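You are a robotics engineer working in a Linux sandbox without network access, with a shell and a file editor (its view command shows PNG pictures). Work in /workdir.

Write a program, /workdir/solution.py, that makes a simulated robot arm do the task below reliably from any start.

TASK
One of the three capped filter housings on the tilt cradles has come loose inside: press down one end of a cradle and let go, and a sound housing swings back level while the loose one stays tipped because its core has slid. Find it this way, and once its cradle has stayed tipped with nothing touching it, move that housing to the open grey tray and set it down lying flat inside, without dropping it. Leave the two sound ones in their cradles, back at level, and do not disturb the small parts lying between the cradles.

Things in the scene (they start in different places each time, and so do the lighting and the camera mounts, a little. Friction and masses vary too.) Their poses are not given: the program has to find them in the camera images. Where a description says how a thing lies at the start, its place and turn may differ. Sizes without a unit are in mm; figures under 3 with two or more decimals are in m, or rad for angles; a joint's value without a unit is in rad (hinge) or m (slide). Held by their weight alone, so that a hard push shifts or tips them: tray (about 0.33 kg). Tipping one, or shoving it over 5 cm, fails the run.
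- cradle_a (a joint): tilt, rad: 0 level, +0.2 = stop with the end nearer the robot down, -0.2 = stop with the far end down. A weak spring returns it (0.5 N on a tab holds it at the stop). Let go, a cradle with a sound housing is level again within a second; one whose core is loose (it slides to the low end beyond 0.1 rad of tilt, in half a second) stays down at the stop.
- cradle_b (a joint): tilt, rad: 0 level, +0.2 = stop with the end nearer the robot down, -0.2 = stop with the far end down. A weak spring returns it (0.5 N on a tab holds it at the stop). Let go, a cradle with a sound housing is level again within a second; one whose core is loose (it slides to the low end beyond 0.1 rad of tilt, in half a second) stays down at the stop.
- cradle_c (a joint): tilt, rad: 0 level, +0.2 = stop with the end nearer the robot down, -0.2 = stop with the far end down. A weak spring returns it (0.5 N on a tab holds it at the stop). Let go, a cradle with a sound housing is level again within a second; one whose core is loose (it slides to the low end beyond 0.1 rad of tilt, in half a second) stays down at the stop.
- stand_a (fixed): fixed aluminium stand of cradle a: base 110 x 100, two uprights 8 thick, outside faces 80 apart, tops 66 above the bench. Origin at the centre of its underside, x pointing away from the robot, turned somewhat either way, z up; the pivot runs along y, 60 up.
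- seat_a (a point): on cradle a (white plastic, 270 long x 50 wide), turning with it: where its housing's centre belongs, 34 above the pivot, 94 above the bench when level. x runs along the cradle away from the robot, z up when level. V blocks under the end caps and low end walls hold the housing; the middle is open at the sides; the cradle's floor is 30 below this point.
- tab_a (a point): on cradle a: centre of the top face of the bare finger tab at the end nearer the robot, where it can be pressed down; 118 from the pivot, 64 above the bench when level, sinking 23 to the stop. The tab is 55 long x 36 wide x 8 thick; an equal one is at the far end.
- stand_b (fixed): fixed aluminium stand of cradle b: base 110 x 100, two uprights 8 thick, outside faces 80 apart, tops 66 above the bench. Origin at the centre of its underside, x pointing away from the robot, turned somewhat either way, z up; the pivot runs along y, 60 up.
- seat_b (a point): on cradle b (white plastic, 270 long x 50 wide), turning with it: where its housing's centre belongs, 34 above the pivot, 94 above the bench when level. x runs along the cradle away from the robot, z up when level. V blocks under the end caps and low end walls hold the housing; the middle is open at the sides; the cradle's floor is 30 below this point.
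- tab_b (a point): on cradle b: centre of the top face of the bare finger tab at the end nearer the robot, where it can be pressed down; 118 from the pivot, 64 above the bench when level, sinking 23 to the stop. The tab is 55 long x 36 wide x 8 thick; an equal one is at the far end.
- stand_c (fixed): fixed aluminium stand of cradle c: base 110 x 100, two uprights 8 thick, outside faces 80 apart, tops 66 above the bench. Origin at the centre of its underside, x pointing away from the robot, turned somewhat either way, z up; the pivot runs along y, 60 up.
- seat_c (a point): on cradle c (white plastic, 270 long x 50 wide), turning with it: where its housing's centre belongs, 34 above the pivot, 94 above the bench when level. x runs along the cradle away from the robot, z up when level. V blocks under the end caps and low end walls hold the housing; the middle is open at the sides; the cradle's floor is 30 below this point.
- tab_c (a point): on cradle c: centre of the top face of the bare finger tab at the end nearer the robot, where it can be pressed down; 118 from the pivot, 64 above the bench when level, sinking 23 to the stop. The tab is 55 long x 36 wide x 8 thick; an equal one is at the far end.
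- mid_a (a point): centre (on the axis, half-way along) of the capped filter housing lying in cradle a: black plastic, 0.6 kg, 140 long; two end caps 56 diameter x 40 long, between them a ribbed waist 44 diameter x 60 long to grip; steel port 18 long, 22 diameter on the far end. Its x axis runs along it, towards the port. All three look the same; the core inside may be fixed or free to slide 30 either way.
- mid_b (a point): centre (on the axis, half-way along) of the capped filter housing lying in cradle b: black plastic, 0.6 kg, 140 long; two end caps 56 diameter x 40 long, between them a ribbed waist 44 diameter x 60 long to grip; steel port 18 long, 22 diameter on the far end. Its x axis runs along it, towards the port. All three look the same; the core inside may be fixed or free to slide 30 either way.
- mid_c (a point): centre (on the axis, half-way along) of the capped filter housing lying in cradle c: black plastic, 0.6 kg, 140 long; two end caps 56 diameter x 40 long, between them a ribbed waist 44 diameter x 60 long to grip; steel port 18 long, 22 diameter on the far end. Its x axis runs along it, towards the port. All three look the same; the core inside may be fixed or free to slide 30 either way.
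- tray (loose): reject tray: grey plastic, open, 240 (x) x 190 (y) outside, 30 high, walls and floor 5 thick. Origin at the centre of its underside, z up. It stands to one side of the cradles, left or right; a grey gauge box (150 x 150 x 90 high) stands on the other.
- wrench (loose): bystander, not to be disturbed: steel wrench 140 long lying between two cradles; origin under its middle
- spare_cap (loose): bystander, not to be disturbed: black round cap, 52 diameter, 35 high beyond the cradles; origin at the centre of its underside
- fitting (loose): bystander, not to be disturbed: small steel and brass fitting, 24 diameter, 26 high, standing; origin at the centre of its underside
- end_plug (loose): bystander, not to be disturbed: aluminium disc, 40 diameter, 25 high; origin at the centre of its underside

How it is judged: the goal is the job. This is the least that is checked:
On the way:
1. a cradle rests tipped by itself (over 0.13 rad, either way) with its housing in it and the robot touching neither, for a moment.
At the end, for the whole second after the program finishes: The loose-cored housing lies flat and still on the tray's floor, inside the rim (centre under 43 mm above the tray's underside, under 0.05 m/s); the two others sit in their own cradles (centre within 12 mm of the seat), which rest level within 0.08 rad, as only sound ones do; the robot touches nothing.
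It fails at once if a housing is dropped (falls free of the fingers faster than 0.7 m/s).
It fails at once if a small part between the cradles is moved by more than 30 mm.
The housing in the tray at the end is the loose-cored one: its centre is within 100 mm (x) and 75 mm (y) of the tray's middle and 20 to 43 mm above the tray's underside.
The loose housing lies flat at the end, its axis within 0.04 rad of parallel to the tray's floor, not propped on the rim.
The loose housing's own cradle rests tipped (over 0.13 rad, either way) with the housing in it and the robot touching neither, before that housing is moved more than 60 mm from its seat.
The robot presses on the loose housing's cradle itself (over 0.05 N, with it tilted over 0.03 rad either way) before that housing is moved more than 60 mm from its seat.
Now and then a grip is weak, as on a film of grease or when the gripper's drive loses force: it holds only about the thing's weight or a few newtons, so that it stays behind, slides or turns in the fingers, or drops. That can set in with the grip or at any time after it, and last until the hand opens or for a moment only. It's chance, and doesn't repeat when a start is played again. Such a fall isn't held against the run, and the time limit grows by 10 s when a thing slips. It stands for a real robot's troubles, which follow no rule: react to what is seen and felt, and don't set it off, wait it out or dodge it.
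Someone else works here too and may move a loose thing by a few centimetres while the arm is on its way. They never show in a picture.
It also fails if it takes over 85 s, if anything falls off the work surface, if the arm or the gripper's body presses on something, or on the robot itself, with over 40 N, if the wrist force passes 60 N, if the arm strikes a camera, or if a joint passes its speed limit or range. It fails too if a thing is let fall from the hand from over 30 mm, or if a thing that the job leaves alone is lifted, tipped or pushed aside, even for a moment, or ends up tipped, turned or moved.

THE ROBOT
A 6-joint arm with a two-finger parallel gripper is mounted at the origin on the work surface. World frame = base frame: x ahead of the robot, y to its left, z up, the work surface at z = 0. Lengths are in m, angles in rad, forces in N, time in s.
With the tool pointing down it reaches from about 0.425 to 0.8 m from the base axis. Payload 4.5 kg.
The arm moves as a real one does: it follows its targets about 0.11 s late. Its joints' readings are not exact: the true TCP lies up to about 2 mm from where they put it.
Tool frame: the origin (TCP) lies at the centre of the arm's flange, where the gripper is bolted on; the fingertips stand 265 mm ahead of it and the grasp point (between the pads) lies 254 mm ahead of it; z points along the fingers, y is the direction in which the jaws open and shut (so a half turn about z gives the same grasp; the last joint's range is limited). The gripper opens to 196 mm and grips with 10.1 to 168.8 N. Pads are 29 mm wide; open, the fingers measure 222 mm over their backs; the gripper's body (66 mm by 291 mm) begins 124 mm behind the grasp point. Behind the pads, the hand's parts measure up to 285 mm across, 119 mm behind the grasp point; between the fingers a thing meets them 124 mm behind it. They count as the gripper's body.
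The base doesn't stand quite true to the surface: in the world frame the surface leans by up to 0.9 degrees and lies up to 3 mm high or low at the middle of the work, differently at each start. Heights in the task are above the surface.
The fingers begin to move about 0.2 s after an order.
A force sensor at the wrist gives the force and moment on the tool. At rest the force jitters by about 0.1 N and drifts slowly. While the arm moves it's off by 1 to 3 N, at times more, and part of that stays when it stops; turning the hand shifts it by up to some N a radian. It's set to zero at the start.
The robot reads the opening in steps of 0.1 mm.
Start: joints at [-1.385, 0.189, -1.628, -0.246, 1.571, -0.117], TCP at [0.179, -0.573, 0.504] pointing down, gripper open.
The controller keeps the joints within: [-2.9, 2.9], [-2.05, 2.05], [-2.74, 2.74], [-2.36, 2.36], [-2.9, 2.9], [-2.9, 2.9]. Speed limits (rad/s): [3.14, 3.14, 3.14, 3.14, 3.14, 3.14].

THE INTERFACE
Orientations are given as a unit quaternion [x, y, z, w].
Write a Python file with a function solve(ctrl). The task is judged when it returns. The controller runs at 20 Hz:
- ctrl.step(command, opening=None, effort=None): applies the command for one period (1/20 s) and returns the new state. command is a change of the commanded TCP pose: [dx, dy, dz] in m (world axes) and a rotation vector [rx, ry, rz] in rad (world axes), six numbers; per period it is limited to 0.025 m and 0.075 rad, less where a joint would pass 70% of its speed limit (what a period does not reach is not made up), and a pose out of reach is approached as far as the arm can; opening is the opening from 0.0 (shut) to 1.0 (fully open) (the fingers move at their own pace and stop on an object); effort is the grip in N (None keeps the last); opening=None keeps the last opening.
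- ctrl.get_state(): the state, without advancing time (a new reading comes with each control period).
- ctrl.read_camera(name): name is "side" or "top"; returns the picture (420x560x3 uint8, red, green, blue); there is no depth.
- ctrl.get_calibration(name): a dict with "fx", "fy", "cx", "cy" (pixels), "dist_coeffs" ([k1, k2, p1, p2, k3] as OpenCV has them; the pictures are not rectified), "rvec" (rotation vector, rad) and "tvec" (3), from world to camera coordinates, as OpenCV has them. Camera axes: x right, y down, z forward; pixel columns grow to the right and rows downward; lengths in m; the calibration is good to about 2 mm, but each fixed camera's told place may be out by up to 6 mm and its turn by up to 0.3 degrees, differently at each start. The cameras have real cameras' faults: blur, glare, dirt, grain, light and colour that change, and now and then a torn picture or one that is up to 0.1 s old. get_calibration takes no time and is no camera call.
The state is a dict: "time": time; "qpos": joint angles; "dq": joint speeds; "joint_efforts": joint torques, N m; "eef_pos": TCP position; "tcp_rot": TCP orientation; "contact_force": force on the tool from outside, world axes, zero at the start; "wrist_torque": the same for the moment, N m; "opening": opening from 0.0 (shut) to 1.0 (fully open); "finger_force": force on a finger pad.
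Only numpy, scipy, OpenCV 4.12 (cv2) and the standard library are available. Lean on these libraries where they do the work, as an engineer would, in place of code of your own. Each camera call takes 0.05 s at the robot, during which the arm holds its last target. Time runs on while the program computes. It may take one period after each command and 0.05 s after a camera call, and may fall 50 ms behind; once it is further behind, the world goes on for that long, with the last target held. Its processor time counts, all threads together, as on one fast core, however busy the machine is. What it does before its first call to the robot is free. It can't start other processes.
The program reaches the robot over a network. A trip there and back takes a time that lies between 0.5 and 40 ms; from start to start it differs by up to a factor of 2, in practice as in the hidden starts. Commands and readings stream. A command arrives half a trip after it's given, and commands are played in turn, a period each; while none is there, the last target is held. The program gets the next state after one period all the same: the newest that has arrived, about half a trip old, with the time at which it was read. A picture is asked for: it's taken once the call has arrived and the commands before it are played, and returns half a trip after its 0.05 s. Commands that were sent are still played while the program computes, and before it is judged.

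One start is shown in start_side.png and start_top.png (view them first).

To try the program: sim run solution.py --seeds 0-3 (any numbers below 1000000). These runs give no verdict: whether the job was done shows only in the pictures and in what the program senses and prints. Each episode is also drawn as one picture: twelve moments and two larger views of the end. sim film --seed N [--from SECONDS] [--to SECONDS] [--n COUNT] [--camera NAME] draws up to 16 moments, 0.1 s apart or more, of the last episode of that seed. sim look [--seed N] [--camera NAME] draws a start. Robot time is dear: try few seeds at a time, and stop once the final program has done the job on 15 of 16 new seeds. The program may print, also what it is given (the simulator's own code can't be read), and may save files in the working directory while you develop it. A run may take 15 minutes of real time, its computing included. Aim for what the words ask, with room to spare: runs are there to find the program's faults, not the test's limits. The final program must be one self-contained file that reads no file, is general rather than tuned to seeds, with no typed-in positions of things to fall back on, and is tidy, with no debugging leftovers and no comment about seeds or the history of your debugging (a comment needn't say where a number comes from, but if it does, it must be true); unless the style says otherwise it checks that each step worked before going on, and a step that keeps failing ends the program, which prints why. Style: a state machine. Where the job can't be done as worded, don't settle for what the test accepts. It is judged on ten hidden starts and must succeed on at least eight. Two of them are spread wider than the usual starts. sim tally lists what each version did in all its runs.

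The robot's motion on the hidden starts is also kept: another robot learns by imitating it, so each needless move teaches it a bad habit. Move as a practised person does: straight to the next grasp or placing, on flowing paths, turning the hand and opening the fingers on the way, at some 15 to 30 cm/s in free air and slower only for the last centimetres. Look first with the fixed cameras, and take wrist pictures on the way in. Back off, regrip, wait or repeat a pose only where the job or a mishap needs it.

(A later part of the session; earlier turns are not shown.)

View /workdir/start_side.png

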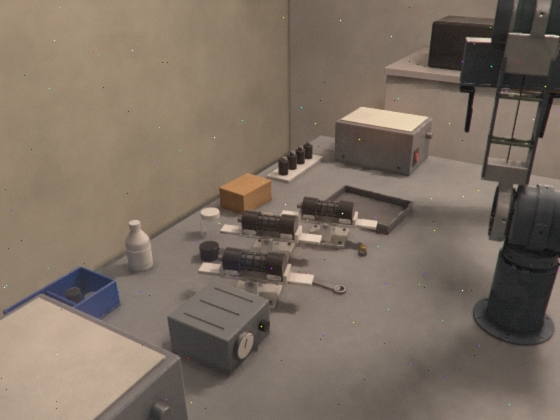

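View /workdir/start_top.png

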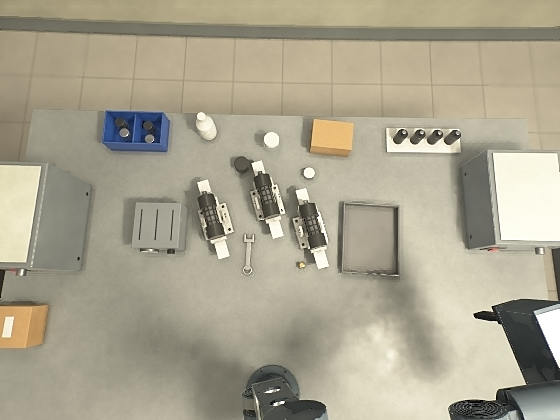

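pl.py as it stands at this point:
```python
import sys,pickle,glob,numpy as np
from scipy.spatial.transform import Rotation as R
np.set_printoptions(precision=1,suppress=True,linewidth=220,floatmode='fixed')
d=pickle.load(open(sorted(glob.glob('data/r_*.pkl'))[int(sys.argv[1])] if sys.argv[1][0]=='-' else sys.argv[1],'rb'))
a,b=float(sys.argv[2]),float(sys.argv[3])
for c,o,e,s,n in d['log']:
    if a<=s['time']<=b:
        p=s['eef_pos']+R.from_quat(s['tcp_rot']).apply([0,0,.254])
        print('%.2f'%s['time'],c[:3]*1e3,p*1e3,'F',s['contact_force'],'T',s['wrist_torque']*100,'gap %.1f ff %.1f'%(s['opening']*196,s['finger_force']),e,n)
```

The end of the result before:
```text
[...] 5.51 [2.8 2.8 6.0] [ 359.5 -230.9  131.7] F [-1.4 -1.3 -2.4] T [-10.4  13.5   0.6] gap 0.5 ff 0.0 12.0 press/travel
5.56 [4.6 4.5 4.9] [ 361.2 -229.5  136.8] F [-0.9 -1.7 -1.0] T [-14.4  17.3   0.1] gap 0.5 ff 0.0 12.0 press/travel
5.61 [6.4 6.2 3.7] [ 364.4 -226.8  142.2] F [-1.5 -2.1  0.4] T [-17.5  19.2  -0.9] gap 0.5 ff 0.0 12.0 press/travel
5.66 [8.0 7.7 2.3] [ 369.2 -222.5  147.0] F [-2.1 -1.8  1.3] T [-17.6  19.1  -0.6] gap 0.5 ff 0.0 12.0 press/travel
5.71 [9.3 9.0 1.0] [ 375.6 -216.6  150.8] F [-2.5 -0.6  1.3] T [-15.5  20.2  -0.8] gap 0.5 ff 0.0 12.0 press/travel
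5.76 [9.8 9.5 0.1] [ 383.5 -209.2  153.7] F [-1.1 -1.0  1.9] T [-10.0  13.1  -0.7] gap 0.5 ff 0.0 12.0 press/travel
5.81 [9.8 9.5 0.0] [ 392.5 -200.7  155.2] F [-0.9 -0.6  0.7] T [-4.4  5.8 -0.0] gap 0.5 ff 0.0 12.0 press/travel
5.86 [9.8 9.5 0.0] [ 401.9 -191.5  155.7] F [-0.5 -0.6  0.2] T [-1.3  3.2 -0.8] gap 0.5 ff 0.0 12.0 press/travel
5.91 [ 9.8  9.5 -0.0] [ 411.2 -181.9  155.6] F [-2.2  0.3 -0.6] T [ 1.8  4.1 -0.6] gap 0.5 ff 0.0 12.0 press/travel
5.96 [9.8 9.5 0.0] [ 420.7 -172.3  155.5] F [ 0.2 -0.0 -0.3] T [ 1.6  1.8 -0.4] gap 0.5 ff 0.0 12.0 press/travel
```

```bash
cd /workdir; python3 pl.py -1 13 30 | cut -c1-170
```

View /workdir/pics/film_18_2.png

```bash
cd /workdir; cat > pv.py <<'E'
import sys,pickle,glob,numpy as np,cv2
L=[]
for a in sys.argv[2:]:
    d=pickle.load(open(sorted(glob.glob('data/r_*.pkl'))[int(a)] if a[0]=='-' else a,'rb'))
    for t,n,p in d['pics'][-int(sys.argv[1]):]:
        p=p[...,::-1].copy();cv2.putText(p,'%.2f'%t,(5,20),0,.7,(0,0,255),2);L.append(p)
while len(L)%3:L.append(L[0]*0)
cv2.imwrite('t.png',np.vstack([np.hstack(L[i:i+3]) for i in range(0,len(L),3)]))
E
python3 pv.py 6 -2 -1
```

View /workdir/t.png

```text
13.06 [0.0 0.0 0.0] [458.1 125.3 126.8] F [-0.5 -0.0 -0.8] T [1.0 1.9 0.6] gap 0.5 ff 0.0 12.0 watch
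13.16 [0.0 0.0 0.0] [458.2 125.3 126.8] F [-0.6  0.1 -0.7] T [ 1.4  1.6 -0.6] gap 0.5 ff 0.0 12.0 watch
13.21 [-0.0  0.0  1.3] [458.1 125.3 126.8] F [-0.5  0.2 -0.8] T [0.2 1.4 0.1] gap 0.5 ff 0.0 None grasp/travel
13.26 [-0.1  0.0  2.1] [458.0 125.3 127.3] F [-0.9 -0.4 -1.8] T [ 0.8  1.2 -0.0] gap 0.5 ff 0.0 None grasp/travel
13.31 [-0.2  0.1  4.2] [458.0 125.3 128.5] F [-0.7 -0.1 -1.7] T [0.7 1.2 1.0] gap 0.5 ff 0.0 None grasp/travel
13.36 [-0.1  0.0  5.8] [457.9 125.3 131.0] F [-0.2 -0.2 -1.7] T [ 1.0  3.4 -0.2] gap 0.5 ff 0.0 None grasp/travel
13.41 [ 0.5 -0.2  7.2] [458.3 125.4 135.2] F [-0.9 -0.3 -1.7] T [4.1 8.6 0.2] gap 5.3 ff 0.0 None grasp/travel
13.46 [ 1.8 -0.5  6.7] [459.7 125.1 140.9] F [-0.7  0.1 -1.0] T [ 3.6 16.3 -0.2] gap 14.1 ff 0.0 None grasp/travel
13.51 [ 3.0 -0.9  5.0] [462.7 124.3 147.6] F [-1.0  1.0 -0.7] T [ 7.8 21.4  0.2] gap 24.4 ff 0.0 None grasp/travel
13.56 [ 4.2 -1.2  3.3] [467.6 123.0 154.0] F [-2.3 -0.1 -0.5] T [ 9.3 22.3 -0.2] gap 35.3 ff 0.0 None grasp/travel
13.61 [ 5.0 -1.5  1.3] [474.0 121.0 159.3] F [-2.5 -0.1 -0.5] T [ 8.6 33.2  0.8] gap 46.3 ff 0.0 None grasp/travel
13.66 [ 5.6 -1.7 -0.5] [482.8 118.5 163.1] F [-1.6  0.1  1.9] T [ 9.4 30.0  0.7] gap 57.3 ff 0.0 None grasp/travel
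13.71 [ 5.8 -1.7 -1.1] [493.4 115.4 165.2] F [-1.7  0.1  0.6] T [10.6 30.9  0.3] gap 68.3 ff 0.0 None grasp/travel
13.76 [ 5.4 -1.6 -2.9] [505.1 111.9 165.9] F [-1.1 -1.2  2.1] T [ 9.5 28.7  0.5] gap 79.4 ff 0.0 None grasp/travel
13.81 [ 4.9 -1.5 -4.7] [516.8 108.4 165.5] F [-0.8 -1.5  1.3] T [ 7.5 30.7  0.3] gap 86.2 ff 0.0 None grasp/travel
13.86 [ 4.4 -1.3 -6.6] [527.8 105.2 163.8] F [ 0.0 -1.3  1.4] T [ 8.9 27.2  0.4] gap 88.7 ff 0.0 None grasp/travel
13.91 [ 3.8 -1.1 -8.3] [537.0 102.5 160.0] F [ 1.2 -0.6  1.3] T [ 9.1 31.0  1.0] gap 89.6 ff 0.0 None grasp/travel
13.96 [  3.6  -1.1 -10.1] [544.6 100.3 154.1] F [-0.2 -0.4  2.1] T [10.1 35.5 -0.2] gap 89.8 ff 0.0 None grasp/travel
14.01 [  2.6  -0.8 -10.2] [550.5  98.5 146.2] F [ 0.0 -0.4  1.5] T [11.3 35.1  0.3] gap 89.9 ff 0.0 None grasp/travel
14.06 [ 1.7 -0.5 -8.7] [554.8  97.1 136.8] F [-1.3 -0.0  0.5] T [12.3 39.6  0.6] gap 89.9 ff 0.0 None grasp/travel
14.11 [ 1.4 -0.4 -7.0] [557.4  96.2 127.2] F [-0.6  0.3 -1.4] T [14.3 45.4  0.3] gap 90.1 ff 0.0 None grasp/travel
14.16 [ 1.0 -0.3 -5.4] [559.2  95.5 118.5] F [-0.6  0.2 -1.4] T [16.0 52.1  0.7] gap 90.1 ff 0.0 None grasp/travel
14.21 [ 0.9 -0.3 -4.8] [560.6  95.0 111.4] F [-0.5 -0.4 -1.6] T [15.8 53.1  0.3] gap 90.1 ff 0.0 None grasp/travel
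14.26 [ 0.9 -0.3 -4.8] [561.8  94.6 105.6] F [-0.5 -0.0 -1.6] T [15.1 53.9  0.4] gap 90.1 ff 0.0 None grasp/travel
14.31 [ 0.8 -0.2 -4.0] [562.9  94.3 100.5] F [ 0.4  0.3 -1.1] T [16.7 52.1  0.8] gap 90.1 ff 0.0 None grasp/travel
14.36 [ 0.4 -0.1 -2.1] [563.9  94.0  96.0] F [ 0.1 -0.3 -1.3] T [16.3 51.3  0.8] gap 90.1 ff 0.0 None grasp/travel
14.41 [ 0.2 -0.1 -1.3] [564.4  93.8  92.3] F [ 0.3 -0.4 -1.4] T [15.5 52.8  0.2] gap 90.1 ff 0.0 None grasp/travel
14.46 [0.0 0.0 0.0] [564.7  93.6  89.6] F [ 0.0  0.3 -1.5] T [16.3 52.6  0.2] gap 90.1 ff 0.0 None grasp/hold
14.51 [0.0 0.0 0.0] [564.7  93.5  88.1] F [-0.5  0.4 -1.4] T [15.7 54.5 -0.1] gap 90.1 ff 0.0 None grasp/hold
14.56 [0.0 0.0 0.0] [564.8  93.5  87.5] F [-0.5 -0.0 -1.1] T [16.1 54.3  0.3] gap 90.1 ff 0.0 None grasp/hold
14.61 [0.0 0.0 0.0] [564.8  93.5  87.3] F [-0.5  0.1 -0.4] T [16.2 53.5  0.4] gap 90.1 ff 0.0 None grasp/hold
14.66 [-0.0 -0.0  0.0] [564.7  93.5  87.1] F [-0.8  0.1 -0.5] T [17.2 54.1 -0.1] gap 90.1 ff 0.0 12.0 grasp
14.71 [-0.0 -0.0  0.0] [564.7  93.5  87.0] F [-0.8  0.2 -0.5] T [16.3 52.9  0.2] gap 90.1 ff 0.0 12.0 grasp
14.76 [-0.0 -0.0  0.0] [564.6  93.5  86.9] F [-0.8  0.2 -0.5] T [16.5 53.6  0.2] gap 90.1 ff 0.0 12.0 grasp
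14.81 [0.0 0.0 0.0] [564.5  93.5  86.8] F [-0.7 -0.1 -0.4] T [16.1 54.5 -0.5] gap 90.1 ff 0.0 12.0 grasp
14.86 [-0.0 -0.0  0.0] [564.4  93.5  86.7] F [-0.5 -0.3 -0.4] T [16.8 54.0  0.6] gap 85.1 ff 0.0 12.0 grasp
14.91 [-0.0 -0.1  0.0] [564.4  93.5  86.6] F [-0.7  0.1 -0.4] T [17.4 54.4 -0.7] gap 76.3 ff 0.0 12.0 grasp
14.96 [-0.0 -0.0  0.0] [564.3  93.4  86.5] F [-0.6  0.2 -0.5] T [15.2 53.9  0.0] gap 66.0 ff 0.0 12.0 grasp
15.01 [-0.0 -0.0  0.0] [564.3  93.4  86.4] F [-0.8 -0.2 -0.6] T [15.9 53.8 -0.4] gap 55.2 ff 0.0 12.0 grasp
15.06 [-0.0 -0.1  0.0] [565.1  96.4  87.2] F [ 6.5 20.4  7.3] T [ 575.1 -176.2  106.6] gap 44.4 ff 10.6 12.0 grasp
15.11 [0.3 1.0 0.0] [565.2  96.8  87.4] F [ 2.4 10.2  2.6] T [301.7 -32.1  48.6] gap 43.7 ff 12.0 12.0 grasp
15.16 [0.3 1.0 0.0] [565.2  96.9  87.4] F [3.7 8.6 1.9] T [257.5 -65.4  37.7] gap 43.7 ff 12.0 12.0 grasp
15.21 [0.3 1.0 0.0] [565.2  96.9  87.3] F [1.0 6.8 3.2] T [197.2  -8.5  25.4] gap 43.7 ff 12.0 12.0 grasp
15.26 [0.3 1.0 0.0] [565.3  97.1  87.1] F [0.4 4.8 2.9] T [136.3  15.1  23.2] gap 43.7 ff 12.0 12.0 grasp
15.31 [0.2 0.7 0.0] [565.4  97.3  86.9] F [1.4 3.0 0.9] T [88.8 -2.4 18.5] gap 43.7 ff 12.0 12.0 grasp
15.36 [0.1 0.5 0.0] [565.5  97.5  86.7] F [1.2 1.7 1.6] T [54.0  8.8 20.5] gap 43.7 ff 12.0 12.0 grasp
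15.41 [0.1 0.3 0.0] [565.6  97.6  86.6] F [-1.7  0.2  4.2] T [14.1 77.2 23.8] gap 43.7 ff 11.9 12.0 grasp
15.46 [-0.0 -0.0  0.0] [565.7  97.7  86.5] F [-3.9 -1.2  5.9] T [-22.8 124.3  17.7] gap 43.7 ff 12.0 12.0 grasp
15.51 [-0.1 -0.3  0.0] [565.7  97.7  86.5] F [-5.0 -1.6  7.0] T [-28.6 153.2   9.4] gap 43.7 ff 12.0 12.0 grasp
15.56 [-0.1 -0.4  0.0] [565.7  97.7  86.5] F [-4.9 -1.5  7.2] T [-25.1 150.7  11.4] gap 43.7 ff 12.0 12.0 grasp
15.61 [-0.1 -0.4  0.0] [565.7  97.7  86.5] F [-5.2 -1.4  7.1] T [-25.1 151.2  10.8] gap 43.7 ff 12.0 12.0 grasp
15.66 [-0.1 -0.4  0.0] [565.7  97.7  86.5] F [-4.4  0.6  7.1] T [ 37.4 140.6  26.0] gap 43.7 ff 12.0 12.0 grasp
15.71 [-0.0 -0.1  0.0] [565.7  97.6  86.5] F [-4.3  1.4  8.7] T [ 52.6 128.9  26.9] gap 43.7 ff 12.0 12.0 grasp
15.76 [0.0 0.0 0.0] [565.7  97.6  86.5] F [-3.9  1.9  8.6] T [ 63.3 121.8  24.2] gap 43.7 ff 12.0 12.0 grasp
15.81 [0.0 0.1 0.0] [565.7  97.6  86.5] F [-4.0  2.0  8.6] T [ 64.7 120.3  22.9] gap 43.7 ff 12.0 12.0 grasp
15.86 [0.0 0.1 0.0] [565.7  97.6  86.5] F [-4.1  2.1  8.4] T [ 64.3 120.4  23.5] gap 43.7 ff 12.0 12.0 grasp
15.91 [0.0 0.1 0.0] [565.7  97.6  86.5] F [-3.7  2.0  8.5] T [ 63.3 120.3  23.0] gap 43.7 ff 12.0 12.0 grasp
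15.96 [0.0 0.1 0.0] [565.7  97.6  86.5] F [-4.0  2.0  8.4] T [ 64.0 120.7  23.2] gap 43.7 ff 12.0 12.0 grasp
16.01 [0.0 0.1 0.0] [565.7  97.6  86.5] F [-3.7  2.1  8.5] T [ 64.1 120.3  23.7] gap 43.7 ff 12.0 12.0 grasp
16.06 [0.0 0.1 0.0] [565.7  97.6  86.5] F [-3.9  1.8  8.6] T [ 63.6 121.0  23.1] gap 43.7 ff 12.0 12.0 grasp
16.11 [0.0 0.1 0.0] [565.7  97.6  86.5] F [-4.0  1.9  8.4] T [ 63.8 120.4  23.0] gap 43.7 ff 12.0 12.0 grasp
16.16 [0.0 0.0 0.0] [565.7  97.6  86.5] F [-5.9  0.9  9.9] T [ 25.6 167.9  24.7] gap 43.2 ff 69.9 70.0 grasp/hold
16.21 [0.0 0.0 0.0] [565.7  97.6  86.5] F [-5.9  0.7 10.1] T [ 24.8 170.0  25.9] gap 43.2 ff 69.9 70.0 grasp/hold
16.26 [0.0 0.0 0.0] [565.7  97.6  86.5] F [-5.9  0.7 10.3] T [ 25.7 170.0  25.6] gap 43.2 ff 69.9 70.0 grasp/hold
16.31 [0.0 0.0 0.0] [565.7  97.6  86.5] F [-5.9  0.9 10.1] T [ 25.9 169.7  25.4] gap 43.2 ff 69.9 70.0 grasp/hold
16.36 [0.0 0.0 0.0] [565.7  97.6  86.5] F [-6.0  0.7 10.2] T [ 25.4 169.3  25.4] gap 43.2 ff 69.9 70.0 grasp/hold
16.41 [0.0 0.0 0.0] [565.7  97.6  86.5] F [-6.0  0.7 10.2] T [ 25.7 169.1  25.3] gap 43.2 ff 69.9 70.0 grasp/hold
16.46 [0.0 0.0 0.0] [565.7  97.6  86.5] F [-5.9  0.8 10.2] T [ 26.4 170.7  25.5] gap 43.2 ff 69.9 70.0 grasp/hold
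16.51 [0.0 0.0 0.0] [565.7  97.6  86.5] F [-5.8  0.6  9.9] T [ 26.3 168.4  25.2] gap 43.2 ff 69.9 70.0 grasp/hold
16.97 [-0.3  0.0  1.3] [565.7  97.6  86.5] F [-6.0  0.6 10.1] T [ 25.8 169.9  26.0] gap 43.2 ff 69.9 70.0 grasp/travel
17.02 [-0.5  0.0  2.2] [565.5  97.6  86.6] F [3.3 1.8 0.0] T [ 69.2 -28.1  25.2] gap 43.1 ff 70.0 70.0 grasp/travel
17.07 [-0.8  0.0  3.7] [565.1  97.5  87.4] F [10.0 -0.3 -7.0] T [   5.2 -216.2   13.2] gap 43.2 ff 70.0 70.0 grasp/travel
17.12 [-0.8  0.0  3.9] [564.4  96.9  89.4] F [10.7 -2.6 -7.4] T [ -51.6 -232.2    9.7] gap 43.2 ff 70.0 70.0 grasp/travel
17.17 [-0.8  0.0  4.0] [563.8  96.5  92.5] F [10.3 -2.5 -8.0] T [ -60.6 -227.7    7.8] gap 43.2 ff 70.0 70.0 grasp/travel
17.22 [-1.1  0.1  5.3] [563.1  96.5  96.3] F [ 9.9 -2.6 -6.8] T [ -55.5 -216.7    6.9] gap 43.2 ff 70.0 70.0 grasp/travel
17.27 [-1.5  0.1  7.0] [562.1  96.4 100.6] F [ 9.8 -3.1 -9.0] T [ -53.7 -210.7    3.9] gap 43.2 ff 70.0 70.0 grasp/travel
17.32 [-1.8  0.1  8.7] [560.7  96.4 105.9] F [ 4.1 -2.8 -6.5] T [-17.3 -15.8  -1.8] gap 43.2 ff 70.0 70.0 grasp/travel
17.37 [-2.2  0.1 10.4] [558.1  96.7 111.7] F [-0.1 -0.6 -9.6] T [30.2 76.3  0.4] gap 43.2 ff 70.0 70.0 grasp/travel
17.42 [-2.4 -0.7 11.5] [555.6  96.9 119.5] F [-0.4 -0.6 -9.7] T [32.0 76.3  0.5] gap 43.2 ff 70.0 70.0 grasp/travel
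17.47 [-2.2 -2.7  9.7] [553.5  96.8 129.5] F [ 0.3 -0.1 -8.0] T [29.2 68.4  2.1] gap 43.2 ff 70.0 70.0 grasp/travel
17.52 [-1.9 -4.6  7.5] [551.6  96.1 140.1] F [-0.4  2.8 -6.2] T [54.8 65.2  5.2] gap 43.2 ff 70.0 70.0 grasp/travel
17.57 [-1.7 -6.5  5.7] [549.8  93.7 149.7] F [-0.7  2.8 -4.1] T [56.0 61.7  6.2] gap 43.2 ff 70.0 70.0 grasp/travel
17.62 [-1.5 -8.6  4.0] [547.9  89.3 157.6] F [-0.5  3.1 -3.6] T [55.9 62.2  6.7] gap 43.2 ff 70.0 70.0 grasp/travel
17.67 [ -1.2 -10.6   2.1] [546.0  82.9 163.4] F [-0.8  1.5 -4.5] T [55.9 78.2  4.1] gap 43.2 ff 70.0 70.0 grasp/travel
17.72 [ -0.9 -12.6   0.4] [544.7  74.6 167.8] F [ 0.9  2.7 -2.9] T [56.7 61.8  5.9] gap 43.2 ff 70.0 70.0 grasp/travel
17.77 [ -0.9 -14.0   0.2] [543.4  64.2 170.3] F [ 1.1  2.5 -4.2] T [53.5 58.0  6.0] gap 43.2 ff 70.0 70.0 grasp/travel
17.82 [ -0.8 -14.2   0.2] [541.8  52.1 171.1] F [-0.1  2.1 -5.5] T [41.9 61.4  3.5] gap 43.2 ff 70.0 70.0 grasp/travel
17.87 [ -0.7 -14.2   0.2] [540.0  38.9 171.2] F [-1.4  2.1 -6.5] T [29.0 62.8  1.7] gap 43.2 ff 70.0 70.0 grasp/travel
17.92 [ -0.6 -14.2   0.2] [538.3  25.2 171.2] F [-0.5  0.6 -6.8] T [24.2 61.8  0.9] gap 43.2 ff 70.0 70.0 grasp/travel
17.97 [ -0.6 -14.2   0.2] [536.7  11.4 171.2] F [ 0.1 -0.5 -6.2] T [21.8 61.2  0.2] gap 43.2 ff 70.0 70.0 grasp/travel
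18.02 [ -0.5 -14.3   0.2] [535.1  -2.5 171.2] F [-0.3 -1.2 -5.8] T [20.3 59.3  0.2] gap 43.2 ff 70.0 70.0 grasp/travel
18.07 [ -0.4 -14.3   0.2] [533.5 -16.3 171.2] F [-0.1 -0.3 -4.9] T [16.1 43.3  0.0] gap 43.2 ff 70.0 70.0 grasp/travel
18.12 [ -0.4 -14.3   0.3] [531.5 -30.1 170.8] F [-0.8 -0.3 -6.7] T [19.1 57.3  0.1] gap 43.2 ff 70.0 70.0 grasp/travel
18.17 [ -0.3 -14.3   0.3] [529.6 -43.8 170.5] F [ 0.3 -1.9 -6.8] T [19.0 55.7  0.1] gap 43.2 ff 70.0 70.0 grasp/travel
18.22 [ -0.3 -14.3   0.3] [528.0 -57.6 170.5] F [ 0.9 -0.8 -5.9] T [18.2 51.7  0.1] gap 43.2 ff 70.0 70.0 grasp/travel
18.27 [ -0.2 -14.3   0.3] [526.5 -71.4 170.7] F [ 0.6  1.4 -7.7] T [17.2 48.6  0.7] gap 43.2 ff 70.0 70.0 grasp/travel
18.32 [ -0.2 -14.3   0.3] [525.0 -85.2 171.2] F [ 0.7  1.1 -4.6] T [16.4 46.2 -0.3] gap 43.2 ff 70.0 70.0 grasp/travel
18.37 [ -0.1 -14.3   0.2] [523.6 -99.1 171.7] F [-0.8  0.6 -5.9] T [14.1 42.5 -0.5] gap 43.2 ff 70.0 70.0 grasp/travel
18.42 [ -0.1 -14.3   0.2] [ 522.0 -112.9  171.9] F [-1.4  0.5 -5.9] T [14.2 41.7 -0.6] gap 43.2 ff 70.0 70.0 grasp/travel
18.47 [ -0.1 -14.3   0.2] [ 520.5 -126.7  171.9] F [-0.8  0.9 -6.5] T [13.8 38.9  0.5] gap 43.2 ff 70.0 70.0 grasp/travel
18.52 [ -0.1 -14.3   0.2] [ 518.9 -140.5  172.0] F [ 1.3 -0.4 -5.2] T [13.2 36.0  0.4] gap 43.2 ff 70.0 70.0 grasp/travel
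18.57 [ -0.0 -14.3   0.2] [ 517.3 -154.3  172.0] F [ 0.7  0.4 -6.0] T [12.0 33.7 -0.1] gap 43.2 ff 70.0 70.0 grasp/travel
18.62 [ -0.0 -14.3   0.2] [ 515.8 -168.2  172.1] F [ 0.7  0.5 -6.7] T [10.9 30.1  0.5] gap 43.2 ff 70.0 70.0 grasp/travel
18.67 [ -0.0 -14.3   0.2] [ 514.2 -182.0  172.1] F [-1.4  0.9 -5.9] T [10.4 29.6 -0.5] gap 43.2 ff 70.0 70.0 grasp/travel
18.72 [ -0.0 -14.3   0.2] [ 512.7 -195.8  172.2] F [-0.5  0.1 -7.1] T [ 9.9 26.1 -0.3] gap 43.2 ff 70.0 70.0 grasp/travel
18.77 [ -0.0 -14.3   0.2] [ 511.1 -209.6  172.2] F [-0.8  0.4 -6.4] T [ 9.8 23.5  0.4] gap 43.2 ff 70.0 70.0 grasp/travel
18.82 [ -0.1 -14.3   0.2] [ 509.6 -223.4  172.3] F [-0.5 -0.2 -6.4] T [ 8.6 20.1 -0.0] gap 43.2 ff 70.0 70.0 grasp/travel
18.87 [ -0.1 -14.3   0.2] [ 508.0 -237.2  172.3] F [-1.0  0.1 -5.9] T [ 7.1 19.9  0.5] gap 43.2 ff 70.0 70.0 grasp/travel
18.92 [ -0.1 -14.3   0.1] [ 506.5 -251.0  172.3] F [ 0.3 -0.1 -5.8] T [ 6.2 15.5 -0.0] gap 43.2 ff 70.0 70.0 grasp/travel
18.97 [ -0.1 -14.2   0.1] [ 505.0 -264.7  172.4] F [-0.2  0.9 -5.5] T [ 4.5 13.3 -0.2] gap 43.2 ff 70.0 70.0 grasp/travel
19.02 [ -0.2 -14.2   0.1] [ 503.6 -278.3  172.4] F [-0.2  0.7 -6.2] T [ 7.2  9.1 -0.2] gap 43.2 ff 70.0 70.0 grasp/travel
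19.07 [ -0.2 -14.2   0.1] [ 502.1 -292.1  172.5] F [ 0.8 -0.4 -6.2] T [ 4.7  7.1 -0.3] gap 43.2 ff 70.0 70.0 grasp/travel
19.12 [ -0.3 -14.2   0.1] [ 500.6 -306.0  172.5] F [-0.5 -0.4 -6.3] T [ 3.9  5.9 -0.0] gap 43.2 ff 70.0 70.0 grasp/travel
19.17 [ -0.3 -14.2   0.1] [ 499.0 -319.8  172.6] F [ 0.5 -0.4 -6.8] T [ 2.9  2.7 -0.5] gap 43.2 ff 70.0 70.0 grasp/travel
19.22 [ -0.4 -14.1   0.1] [ 497.5 -333.7  172.6] F [-0.2 -0.6 -6.5] T [ 2.2  1.0 -0.0] gap 43.2 ff 70.0 70.0 grasp/travel
19.27 [ -0.5 -14.1   0.1] [ 495.9 -347.5  172.6] F [-0.6 -0.2 -5.4] T [ 1.0 -2.4  0.3] gap 43.2 ff 70.0 70.0 grasp/travel
19.32 [ -0.5 -14.1   0.1] [ 494.4 -361.3  172.6] F [ 0.8 -0.8 -7.2] T [ 1.7 -3.8  0.0] gap 43.2 ff 70.0 70.0 grasp/travel
19.37 [ -0.6 -14.1   0.1] [ 492.8 -375.2  172.7] F [-0.5 -0.6 -6.4] T [ 1.8 -4.7 -0.4] gap 43.2 ff 70.0 70.0 grasp/travel
19.42 [ -0.7 -14.1   0.1] [ 491.3 -389.0  172.7] F [-0.4 -1.1 -6.1] T [ 1.7 -7.4 -0.1] gap 43.2 ff 70.0 70.0 grasp/travel
19.47 [ -0.7 -13.1   0.0] [ 489.8 -402.8  172.7] F [ 0.1 -0.5 -6.8] T [-5.3 -9.2 -0.1] gap 43.2 ff 70.0 70.0 grasp/travel
19.52 [ -0.7 -11.3  -1.2] [ 488.2 -416.4  172.7] F [ 0.4 -1.9 -6.1] T [-16.1  -9.3   1.2] gap 43.2 ff 70.0 70.0 grasp/travel
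19.57 [-0.6 -9.3 -3.2] [ 486.8 -429.1  172.4] F [ 0.3 -1.1 -4.4] T [-27.1  -7.8   1.2] gap 43.2 ff 70.0 70.0 grasp/travel
19.62 [-0.4 -7.2 -5.0] [ 485.5 -440.2  170.9] F [-0.0 -2.7 -4.1] T [-34.7  -9.2   1.0] gap 43.2 ff 70.0 70.0 grasp/travel
19.67 [-0.3 -5.4 -6.9] [ 484.4 -449.5  167.8] F [-0.1 -2.0 -3.0] T [-36.1  -9.4   1.3] gap 43.2 ff 70.0 70.0 grasp/travel
19.72 [-0.1 -3.5 -9.0] [ 483.4 -456.6  162.6] F [-0.5 -2.2 -4.1] T [-32.0  -7.5   0.8] gap 43.2 ff 70.0 70.0 grasp/travel
19.77 [  0.1  -1.6 -11.0] [ 482.7 -461.9  155.6] F [-1.1 -2.0 -4.5] T [-10.3  11.8   0.1] gap 43.2 ff 70.0 70.0 grasp/travel
19.82 [  0.2  -0.1 -11.3] [ 482.6 -465.7  147.2] F [ 0.9 -4.2 -3.4] T [-35.7 -13.4   1.5] gap 43.2 ff 70.0 70.0 grasp/travel
19.87 [ 0.1 -0.0 -9.6] [ 482.5 -467.7  137.1] F [ 0.4 -1.8 -5.4] T [-28.3 -18.4   0.5] gap 43.2 ff 70.0 70.0 grasp/travel
19.92 [ 0.0 -0.0 -7.8] [ 482.3 -468.0  126.5] F [-1.7 -1.4 -7.0] T [-12.0 -17.9   0.4] gap 43.2 ff 70.0 70.0 grasp/travel
19.97 [ 0.0 -0.0 -6.1] [ 482.1 -467.8  116.7] F [-1.1 -0.2 -7.7] T [ -1.3 -18.6   0.3] gap 43.2 ff 70.0 70.0 grasp/travel
20.02 [ 0.0 -0.0 -4.3] [ 481.9 -467.6  108.6] F [-0.7  0.1 -8.7] T [ -0.6 -17.6   0.2] gap 43.2 ff 70.0 70.0 grasp/travel
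20.07 [ 0.0 -0.0 -2.2] [ 481.8 -467.5  102.4] F [ 0.2  0.1 -9.4] T [ -1.4 -18.6  -0.4] gap 43.2 ff 70.0 70.0 grasp/travel
20.12 [ 0.0 -0.0 -1.3] [ 481.8 -467.6   98.3] F [-0.5 -0.6 -9.6] T [ -0.1 -14.5  -0.6] gap 43.2 ff 70.0 70.0 grasp/travel
20.27 [ 0.0 -0.0 -2.0] [ 482.7 -468.7   95.5] F [-0.6 -0.0 -5.9] T [  1.2 -13.4   0.2] gap 43.2 ff 70.0 70.0 grasp/travel
20.32 [ 0.0 -0.0 -3.5] [ 483.0 -469.2   95.2] F [-0.5  0.1 -4.6] T [ -1.2 -14.6  -0.4] gap 43.2 ff 70.0 70.0 grasp/travel
20.38 [ 0.0 -0.0 -4.9] [ 483.3 -469.5   93.7] F [-0.4 -0.2 -4.2] T [ -1.6 -16.9  -0.5] gap 43.2 ff 70.0 70.0 grasp/travel
20.43 [ 0.0 -0.0 -6.4] [ 483.4 -469.6   90.3] F [-0.4 -0.5 -4.6] T [  0.6 -15.2  -0.2] gap 43.2 ff 70.0 70.0 grasp/travel
20.48 [ 0.0 -0.0 -7.9] [ 483.3 -469.6   85.3] F [-0.0 -0.4 -4.1] T [  0.2 -13.3  -0.8] gap 43.2 ff 70.0 70.0 grasp/travel
20.52 [ 0.0 -0.0 -9.0] [ 483.2 -469.6   78.7] F [ 0.0 -0.2 -4.2] T [  0.5 -12.8  -1.3] gap 43.2 ff 70.0 70.0 grasp/travel
20.57 [ 0.0 -0.0 -7.8] [ 483.2 -469.5   70.9] F [ 0.1 -0.8 -5.7] T [ -2.9 -16.4  -0.4] gap 43.2 ff 70.0 70.0 grasp/travel
20.62 [ 0.0 -0.0 -6.3] [ 482.9 -469.3   62.5] F [-0.2 -0.2 -7.9] T [ -2.8 -16.9  -0.7] gap 43.2 ff 70.0 70.0 grasp/travel
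20.68 [ 0.0 -0.0 -4.8] [ 482.7 -469.0   54.7] F [-0.8 -0.8 -7.8] T [ -0.0 -16.3   0.2] gap 43.2 ff 70.0 70.0 grasp/travel
20.73 [ 0.0 -0.0 -3.4] [ 482.5 -468.7   48.1] F [-1.5  0.2 -8.2] T [  0.5 -14.8  -0.2] gap 43.2 ff 70.0 70.0 grasp/travel
20.77 [ 0.0 -0.0 -1.9] [ 482.4 -468.6   43.2] F [-0.8 -0.5 -8.9] T [  0.7 -15.0  -1.1] gap 43.2 ff 70.0 70.0 grasp/travel
20.82 [ 0.0 -0.0 -1.2] [ 482.4 -468.7   39.8] F [-0.4 -0.0 -8.3] T [  0.9 -15.6   0.2] gap 43.2 ff 70.0 70.0 grasp/feel_down
20.88 [ 0.0 -0.0 -1.3] [ 482.6 -468.9   37.8] F [ 0.0  0.4 -6.9] T [  1.0 -15.1   0.2] gap 43.2 ff 70.0 70.0 grasp/feel_down
20.93 [ 0.0 -0.0 -1.2] [ 482.8 -469.2   36.6] F [ 0.8 -0.1 -6.3] T [ -1.4 -16.6  -0.3] gap 43.2 ff 70.0 70.0 grasp/feel_down
20.98 [ 0.0 -0.0 -1.2] [ 482.9 -469.4   35.5] F [ 0.2  0.1 -6.4] T [ -0.5 -15.9  -0.5] gap 43.2 ff 70.0 70.0 grasp/feel_down
21.02 [ 0.0 -0.0 -1.2] [ 483.0 -469.5   34.4] F [-0.2  0.2 -6.4] T [ -0.3 -15.9   0.1] gap 43.2 ff 70.0 70.0 grasp/feel_down
21.07 [ 0.0 -0.0 -1.3] [ 483.0 -469.5   33.2] F [-0.3 -0.0 -6.2] T [ -0.5 -15.5   0.1] gap 43.2 ff 70.0 70.0 grasp/feel_down
21.12 [ 0.0 -0.0 -1.2] [ 483.0 -469.4   31.9] F [-0.1  0.2 -6.3] T [  0.3 -15.7  -0.7] gap 43.2 ff 70.0 70.0 grasp/feel_down
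21.18 [ 0.0 -0.0 -1.2] [ 483.0 -469.4   30.6] F [ 0.1 -0.2 -6.3] T [ -1.0 -14.8  -1.0] gap 43.2 ff 70.0 70.0 grasp/feel_down
21.23 [ 0.0 -0.0 -1.2] [ 482.9 -469.4   29.3] F [-0.3  0.2 -6.0] T [ -0.6 -15.3  -0.3] gap 43.2 ff 70.0 70.0 grasp/feel_down
21.27 [ 0.0 -0.0 -1.3] [ 482.9 -469.3   28.0] F [-0.1 -0.1 -6.4] T [  0.4 -15.1  -0.8] gap 43.2 ff 70.0 70.0 grasp/feel_down
21.32 [ 0.0 -0.0 -1.2] [ 482.9 -469.3   26.7] F [ 0.0  0.2 -6.5] T [  0.3 -14.7  -0.4] gap 43.2 ff 70.0 70.0 grasp/feel_down
21.38 [ 0.0 -0.0 -1.2] [ 482.9 -469.3   25.4] F [-0.3 -0.4 -6.3] T [  0.6 -15.9  -0.5] gap 43.2 ff 70.0 70.0 grasp/feel_down
21.43 [ 0.0 -0.0 -1.2] [ 482.8 -469.3   24.1] F [-0.1 -0.1 -6.2] T [ -0.3 -15.2  -0.6] gap 43.2 ff 70.0 70.0 grasp/feel_down
21.48 [ 0.0 -0.0 -1.3] [ 482.8 -469.3   22.8] F [ 0.0  0.3 -6.0] T [ -0.6 -15.8  -0.5] gap 43.2 ff 70.0 70.0 grasp/feel_down
21.52 [ 0.0 -0.0 -1.2] [ 482.9 -469.4   21.7] F [-6.2  7.4 14.9] T [203.3 153.5   1.8] gap 43.1 ff 70.0 70.0 grasp/feel_down
21.57 [ 0.0 -0.0  3.0] [ 483.4 -470.1   21.7] F [-1.4  0.9  6.0] T [45.1 35.6 -0.2] gap 43.2 ff 70.0 70.0 grasp/feel_down/ease_off
21.62 [ 0.0 -0.0  0.0] [ 483.4 -470.2   21.7] F [ 0.7 -1.3  2.6] T [-30.0 -30.1   0.4] gap 43.2 ff 70.0 None grasp/hold
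21.68 [ 0.0 -0.0  0.0] [ 483.2 -470.0   21.7] F [ 0.8 -1.4  1.3] T [-38.3 -37.3   1.3] gap 43.2 ff 70.0 None grasp/hold
21.73 [ 0.0 -0.0  0.0] [ 483.1 -469.7   21.7] F [ 1.2 -1.4  1.7] T [-38.4 -39.9   1.6] gap 43.2 ff 70.0 None grasp/hold
21.77 [ 0.0 -0.0  0.0] [ 482.9 -469.6   21.7] F [ 1.1 -1.2  1.3] T [-38.6 -40.9   1.8] gap 43.2 ff 70.0 None grasp/hold
21.82 [ 0.0 -0.0  0.0] [ 482.7 -469.4   21.5] F [-0.4 -0.2 -0.1] T [ 3.6  3.3 -0.1] gap 48.0 ff 0.0 None grasp/hold
21.88 [ 0.0 -0.0  0.0] [ 482.6 -469.2   21.4] F [-0.0  0.2 -0.2] T [3.2 1.7 0.4] gap 56.8 ff 0.0 None grasp/hold
21.93 [ 0.0 -0.0  0.0] [ 482.6 -469.2   21.4] F [-0.2  0.1 -0.1] T [1.0 0.0 0.4] gap 66.0 ff 0.0 None grasp/hold
21.98 [ 0.0 -0.0  0.0] [ 482.6 -469.2   21.5] F [-0.1  0.1 -0.1] T [1.2 0.1 0.3] gap 69.9 ff 0.0 None grasp/hold
22.02 [ 0.0 -0.0  0.0] [ 482.6 -469.3   21.6] F [-0.3  0.1 -0.3] T [ 2.2  0.4 -0.3] gap 71.3 ff 0.0 None grasp/hold
22.07 [ 0.0 -0.0  0.0] [ 482.7 -469.3   21.7] F [-0.2 -0.0 -0.3] T [ 1.0 -0.2  0.4] gap 71.8 ff 0.0 None grasp/hold
22.12 [ 0.0 -0.0  0.0] [ 482.7 -469.3   21.8] F [ 0.0 -0.1 -0.4] T [0.7 0.8 0.1] gap 71.9 ff 0.0 None grasp/hold
22.18 [ 0.0 -0.0  0.0] [ 482.7 -469.3   21.9] F [-0.1 -0.0 -0.2] T [0.6 0.3 0.0] gap 72.0 ff 0.0 None grasp/hold
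22.23 [ 0.0 -0.0  0.0] [ 482.7 -469.3   21.9] F [-0.2 -0.0 -0.3] T [ 0.6  0.7 -0.1] gap 72.0 ff 0.0 None grasp/hold
22.27 [ 0.0 -0.0  0.0] [ 482.7 -469.3   21.9] F [-0.2 -0.1 -0.3] T [ 0.2 -0.0 -0.2] gap 72.0 ff 0.0 None grasp/hold
22.32 [ 0.0 -0.0  1.3] [ 482.7 -469.3   22.0] F [-0.1  0.1 -0.5] T [ 0.4 -0.6 -0.5] gap 72.0 ff 0.0 None grasp/travel
22.38 [ 0.0 -0.0  1.9] [ 482.5 -469.1   22.3] F [-0.2  0.3 -0.7] T [-0.3 -1.1  0.8] gap 72.0 ff 0.0 None grasp/travel
22.43 [ 0.0 -0.0  3.9] [ 482.4 -468.9   23.3] F [-0.4  0.0 -1.3] T [ 1.8  0.2 -1.0] gap 72.0 ff 0.0 None grasp/travel
22.48 [ 0.0 -0.0  5.4] [ 482.3 -468.8   25.5] F [-0.9 -0.0 -1.5] T [ 1.2  0.9 -0.5] gap 72.0 ff 0.0 None grasp/travel
22.52 [ 0.0 -0.0  7.0] [ 482.3 -468.8   29.4] F [ 0.2 -0.6 -1.5] T [0.5 0.8 0.1] gap 72.0 ff 0.0 None grasp/travel
22.57 [ 0.0 -0.0  8.6] [ 482.3 -468.9   34.9] F [-0.7 -0.5 -1.7] T [ 0.6 -0.1 -0.0] gap 72.0 ff 0.0 None grasp/travel
22.62 [ 0.0 -0.0 10.2] [ 482.4 -469.0   42.1] F [ 0.1 -0.1 -1.7] T [ 0.6  0.3 -0.6] gap 72.0 ff 0.0 None grasp/travel
22.68 [ 0.0 -0.0 11.7] [ 482.5 -469.1   50.7] F [-0.7 -1.1 -1.6] T [ 0.9  1.3 -0.5] gap 72.0 ff 0.0 None grasp/travel
22.73 [ 0.0 -0.0 11.7] [ 482.5 -469.1   60.8] F [ 0.5 -0.1 -1.0] T [1.8 1.4 0.0] gap 72.0 ff 0.0 None grasp/travel
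22.77 [ 0.0 -0.0 10.2] [ 482.7 -469.3   72.0] F [ 0.4  1.1 -0.8] T [3.1 1.6 0.4] gap 72.0 ff 0.0 None grasp/travel
22.82 [ 0.0 -0.0  8.6] [ 482.9 -469.6   83.3] F [-0.4 -1.0  0.9] T [ 0.8  0.4 -0.1] gap 72.0 ff 0.0 None grasp/travel
22.88 [ 0.0 -0.0  7.0] [ 483.1 -469.8   93.6] F [-0.3 -0.3  0.6] T [-0.2  0.5  0.3] gap 72.0 ff 0.0 None grasp/travel
22.93 [ 0.0 -0.0  5.4] [ 483.2 -469.9  102.4] F [ 0.2 -0.1  2.6] T [ 0.8 -0.0 -0.3] gap 72.0 ff 0.0 None grasp/travel
22.98 [ 0.0 -0.0  3.9] [ 483.2 -469.9  109.6] F [-0.2  0.1  1.2] T [ 1.4  1.2 -0.1] gap 72.0 ff 0.0 None grasp/travel
23.02 [ 0.0 -0.0  1.9] [ 483.2 -469.9  115.1] F [0.6 0.0 1.4] T [1.8 1.4 0.3] gap 72.0 ff 0.0 None grasp/travel
23.07 [ 0.0 -0.0  1.3] [ 483.1 -469.9  118.8] F [-0.2  0.5  0.8] T [ 1.2 -0.3  1.1] gap 72.0 ff 0.0 None grasp/travel
```

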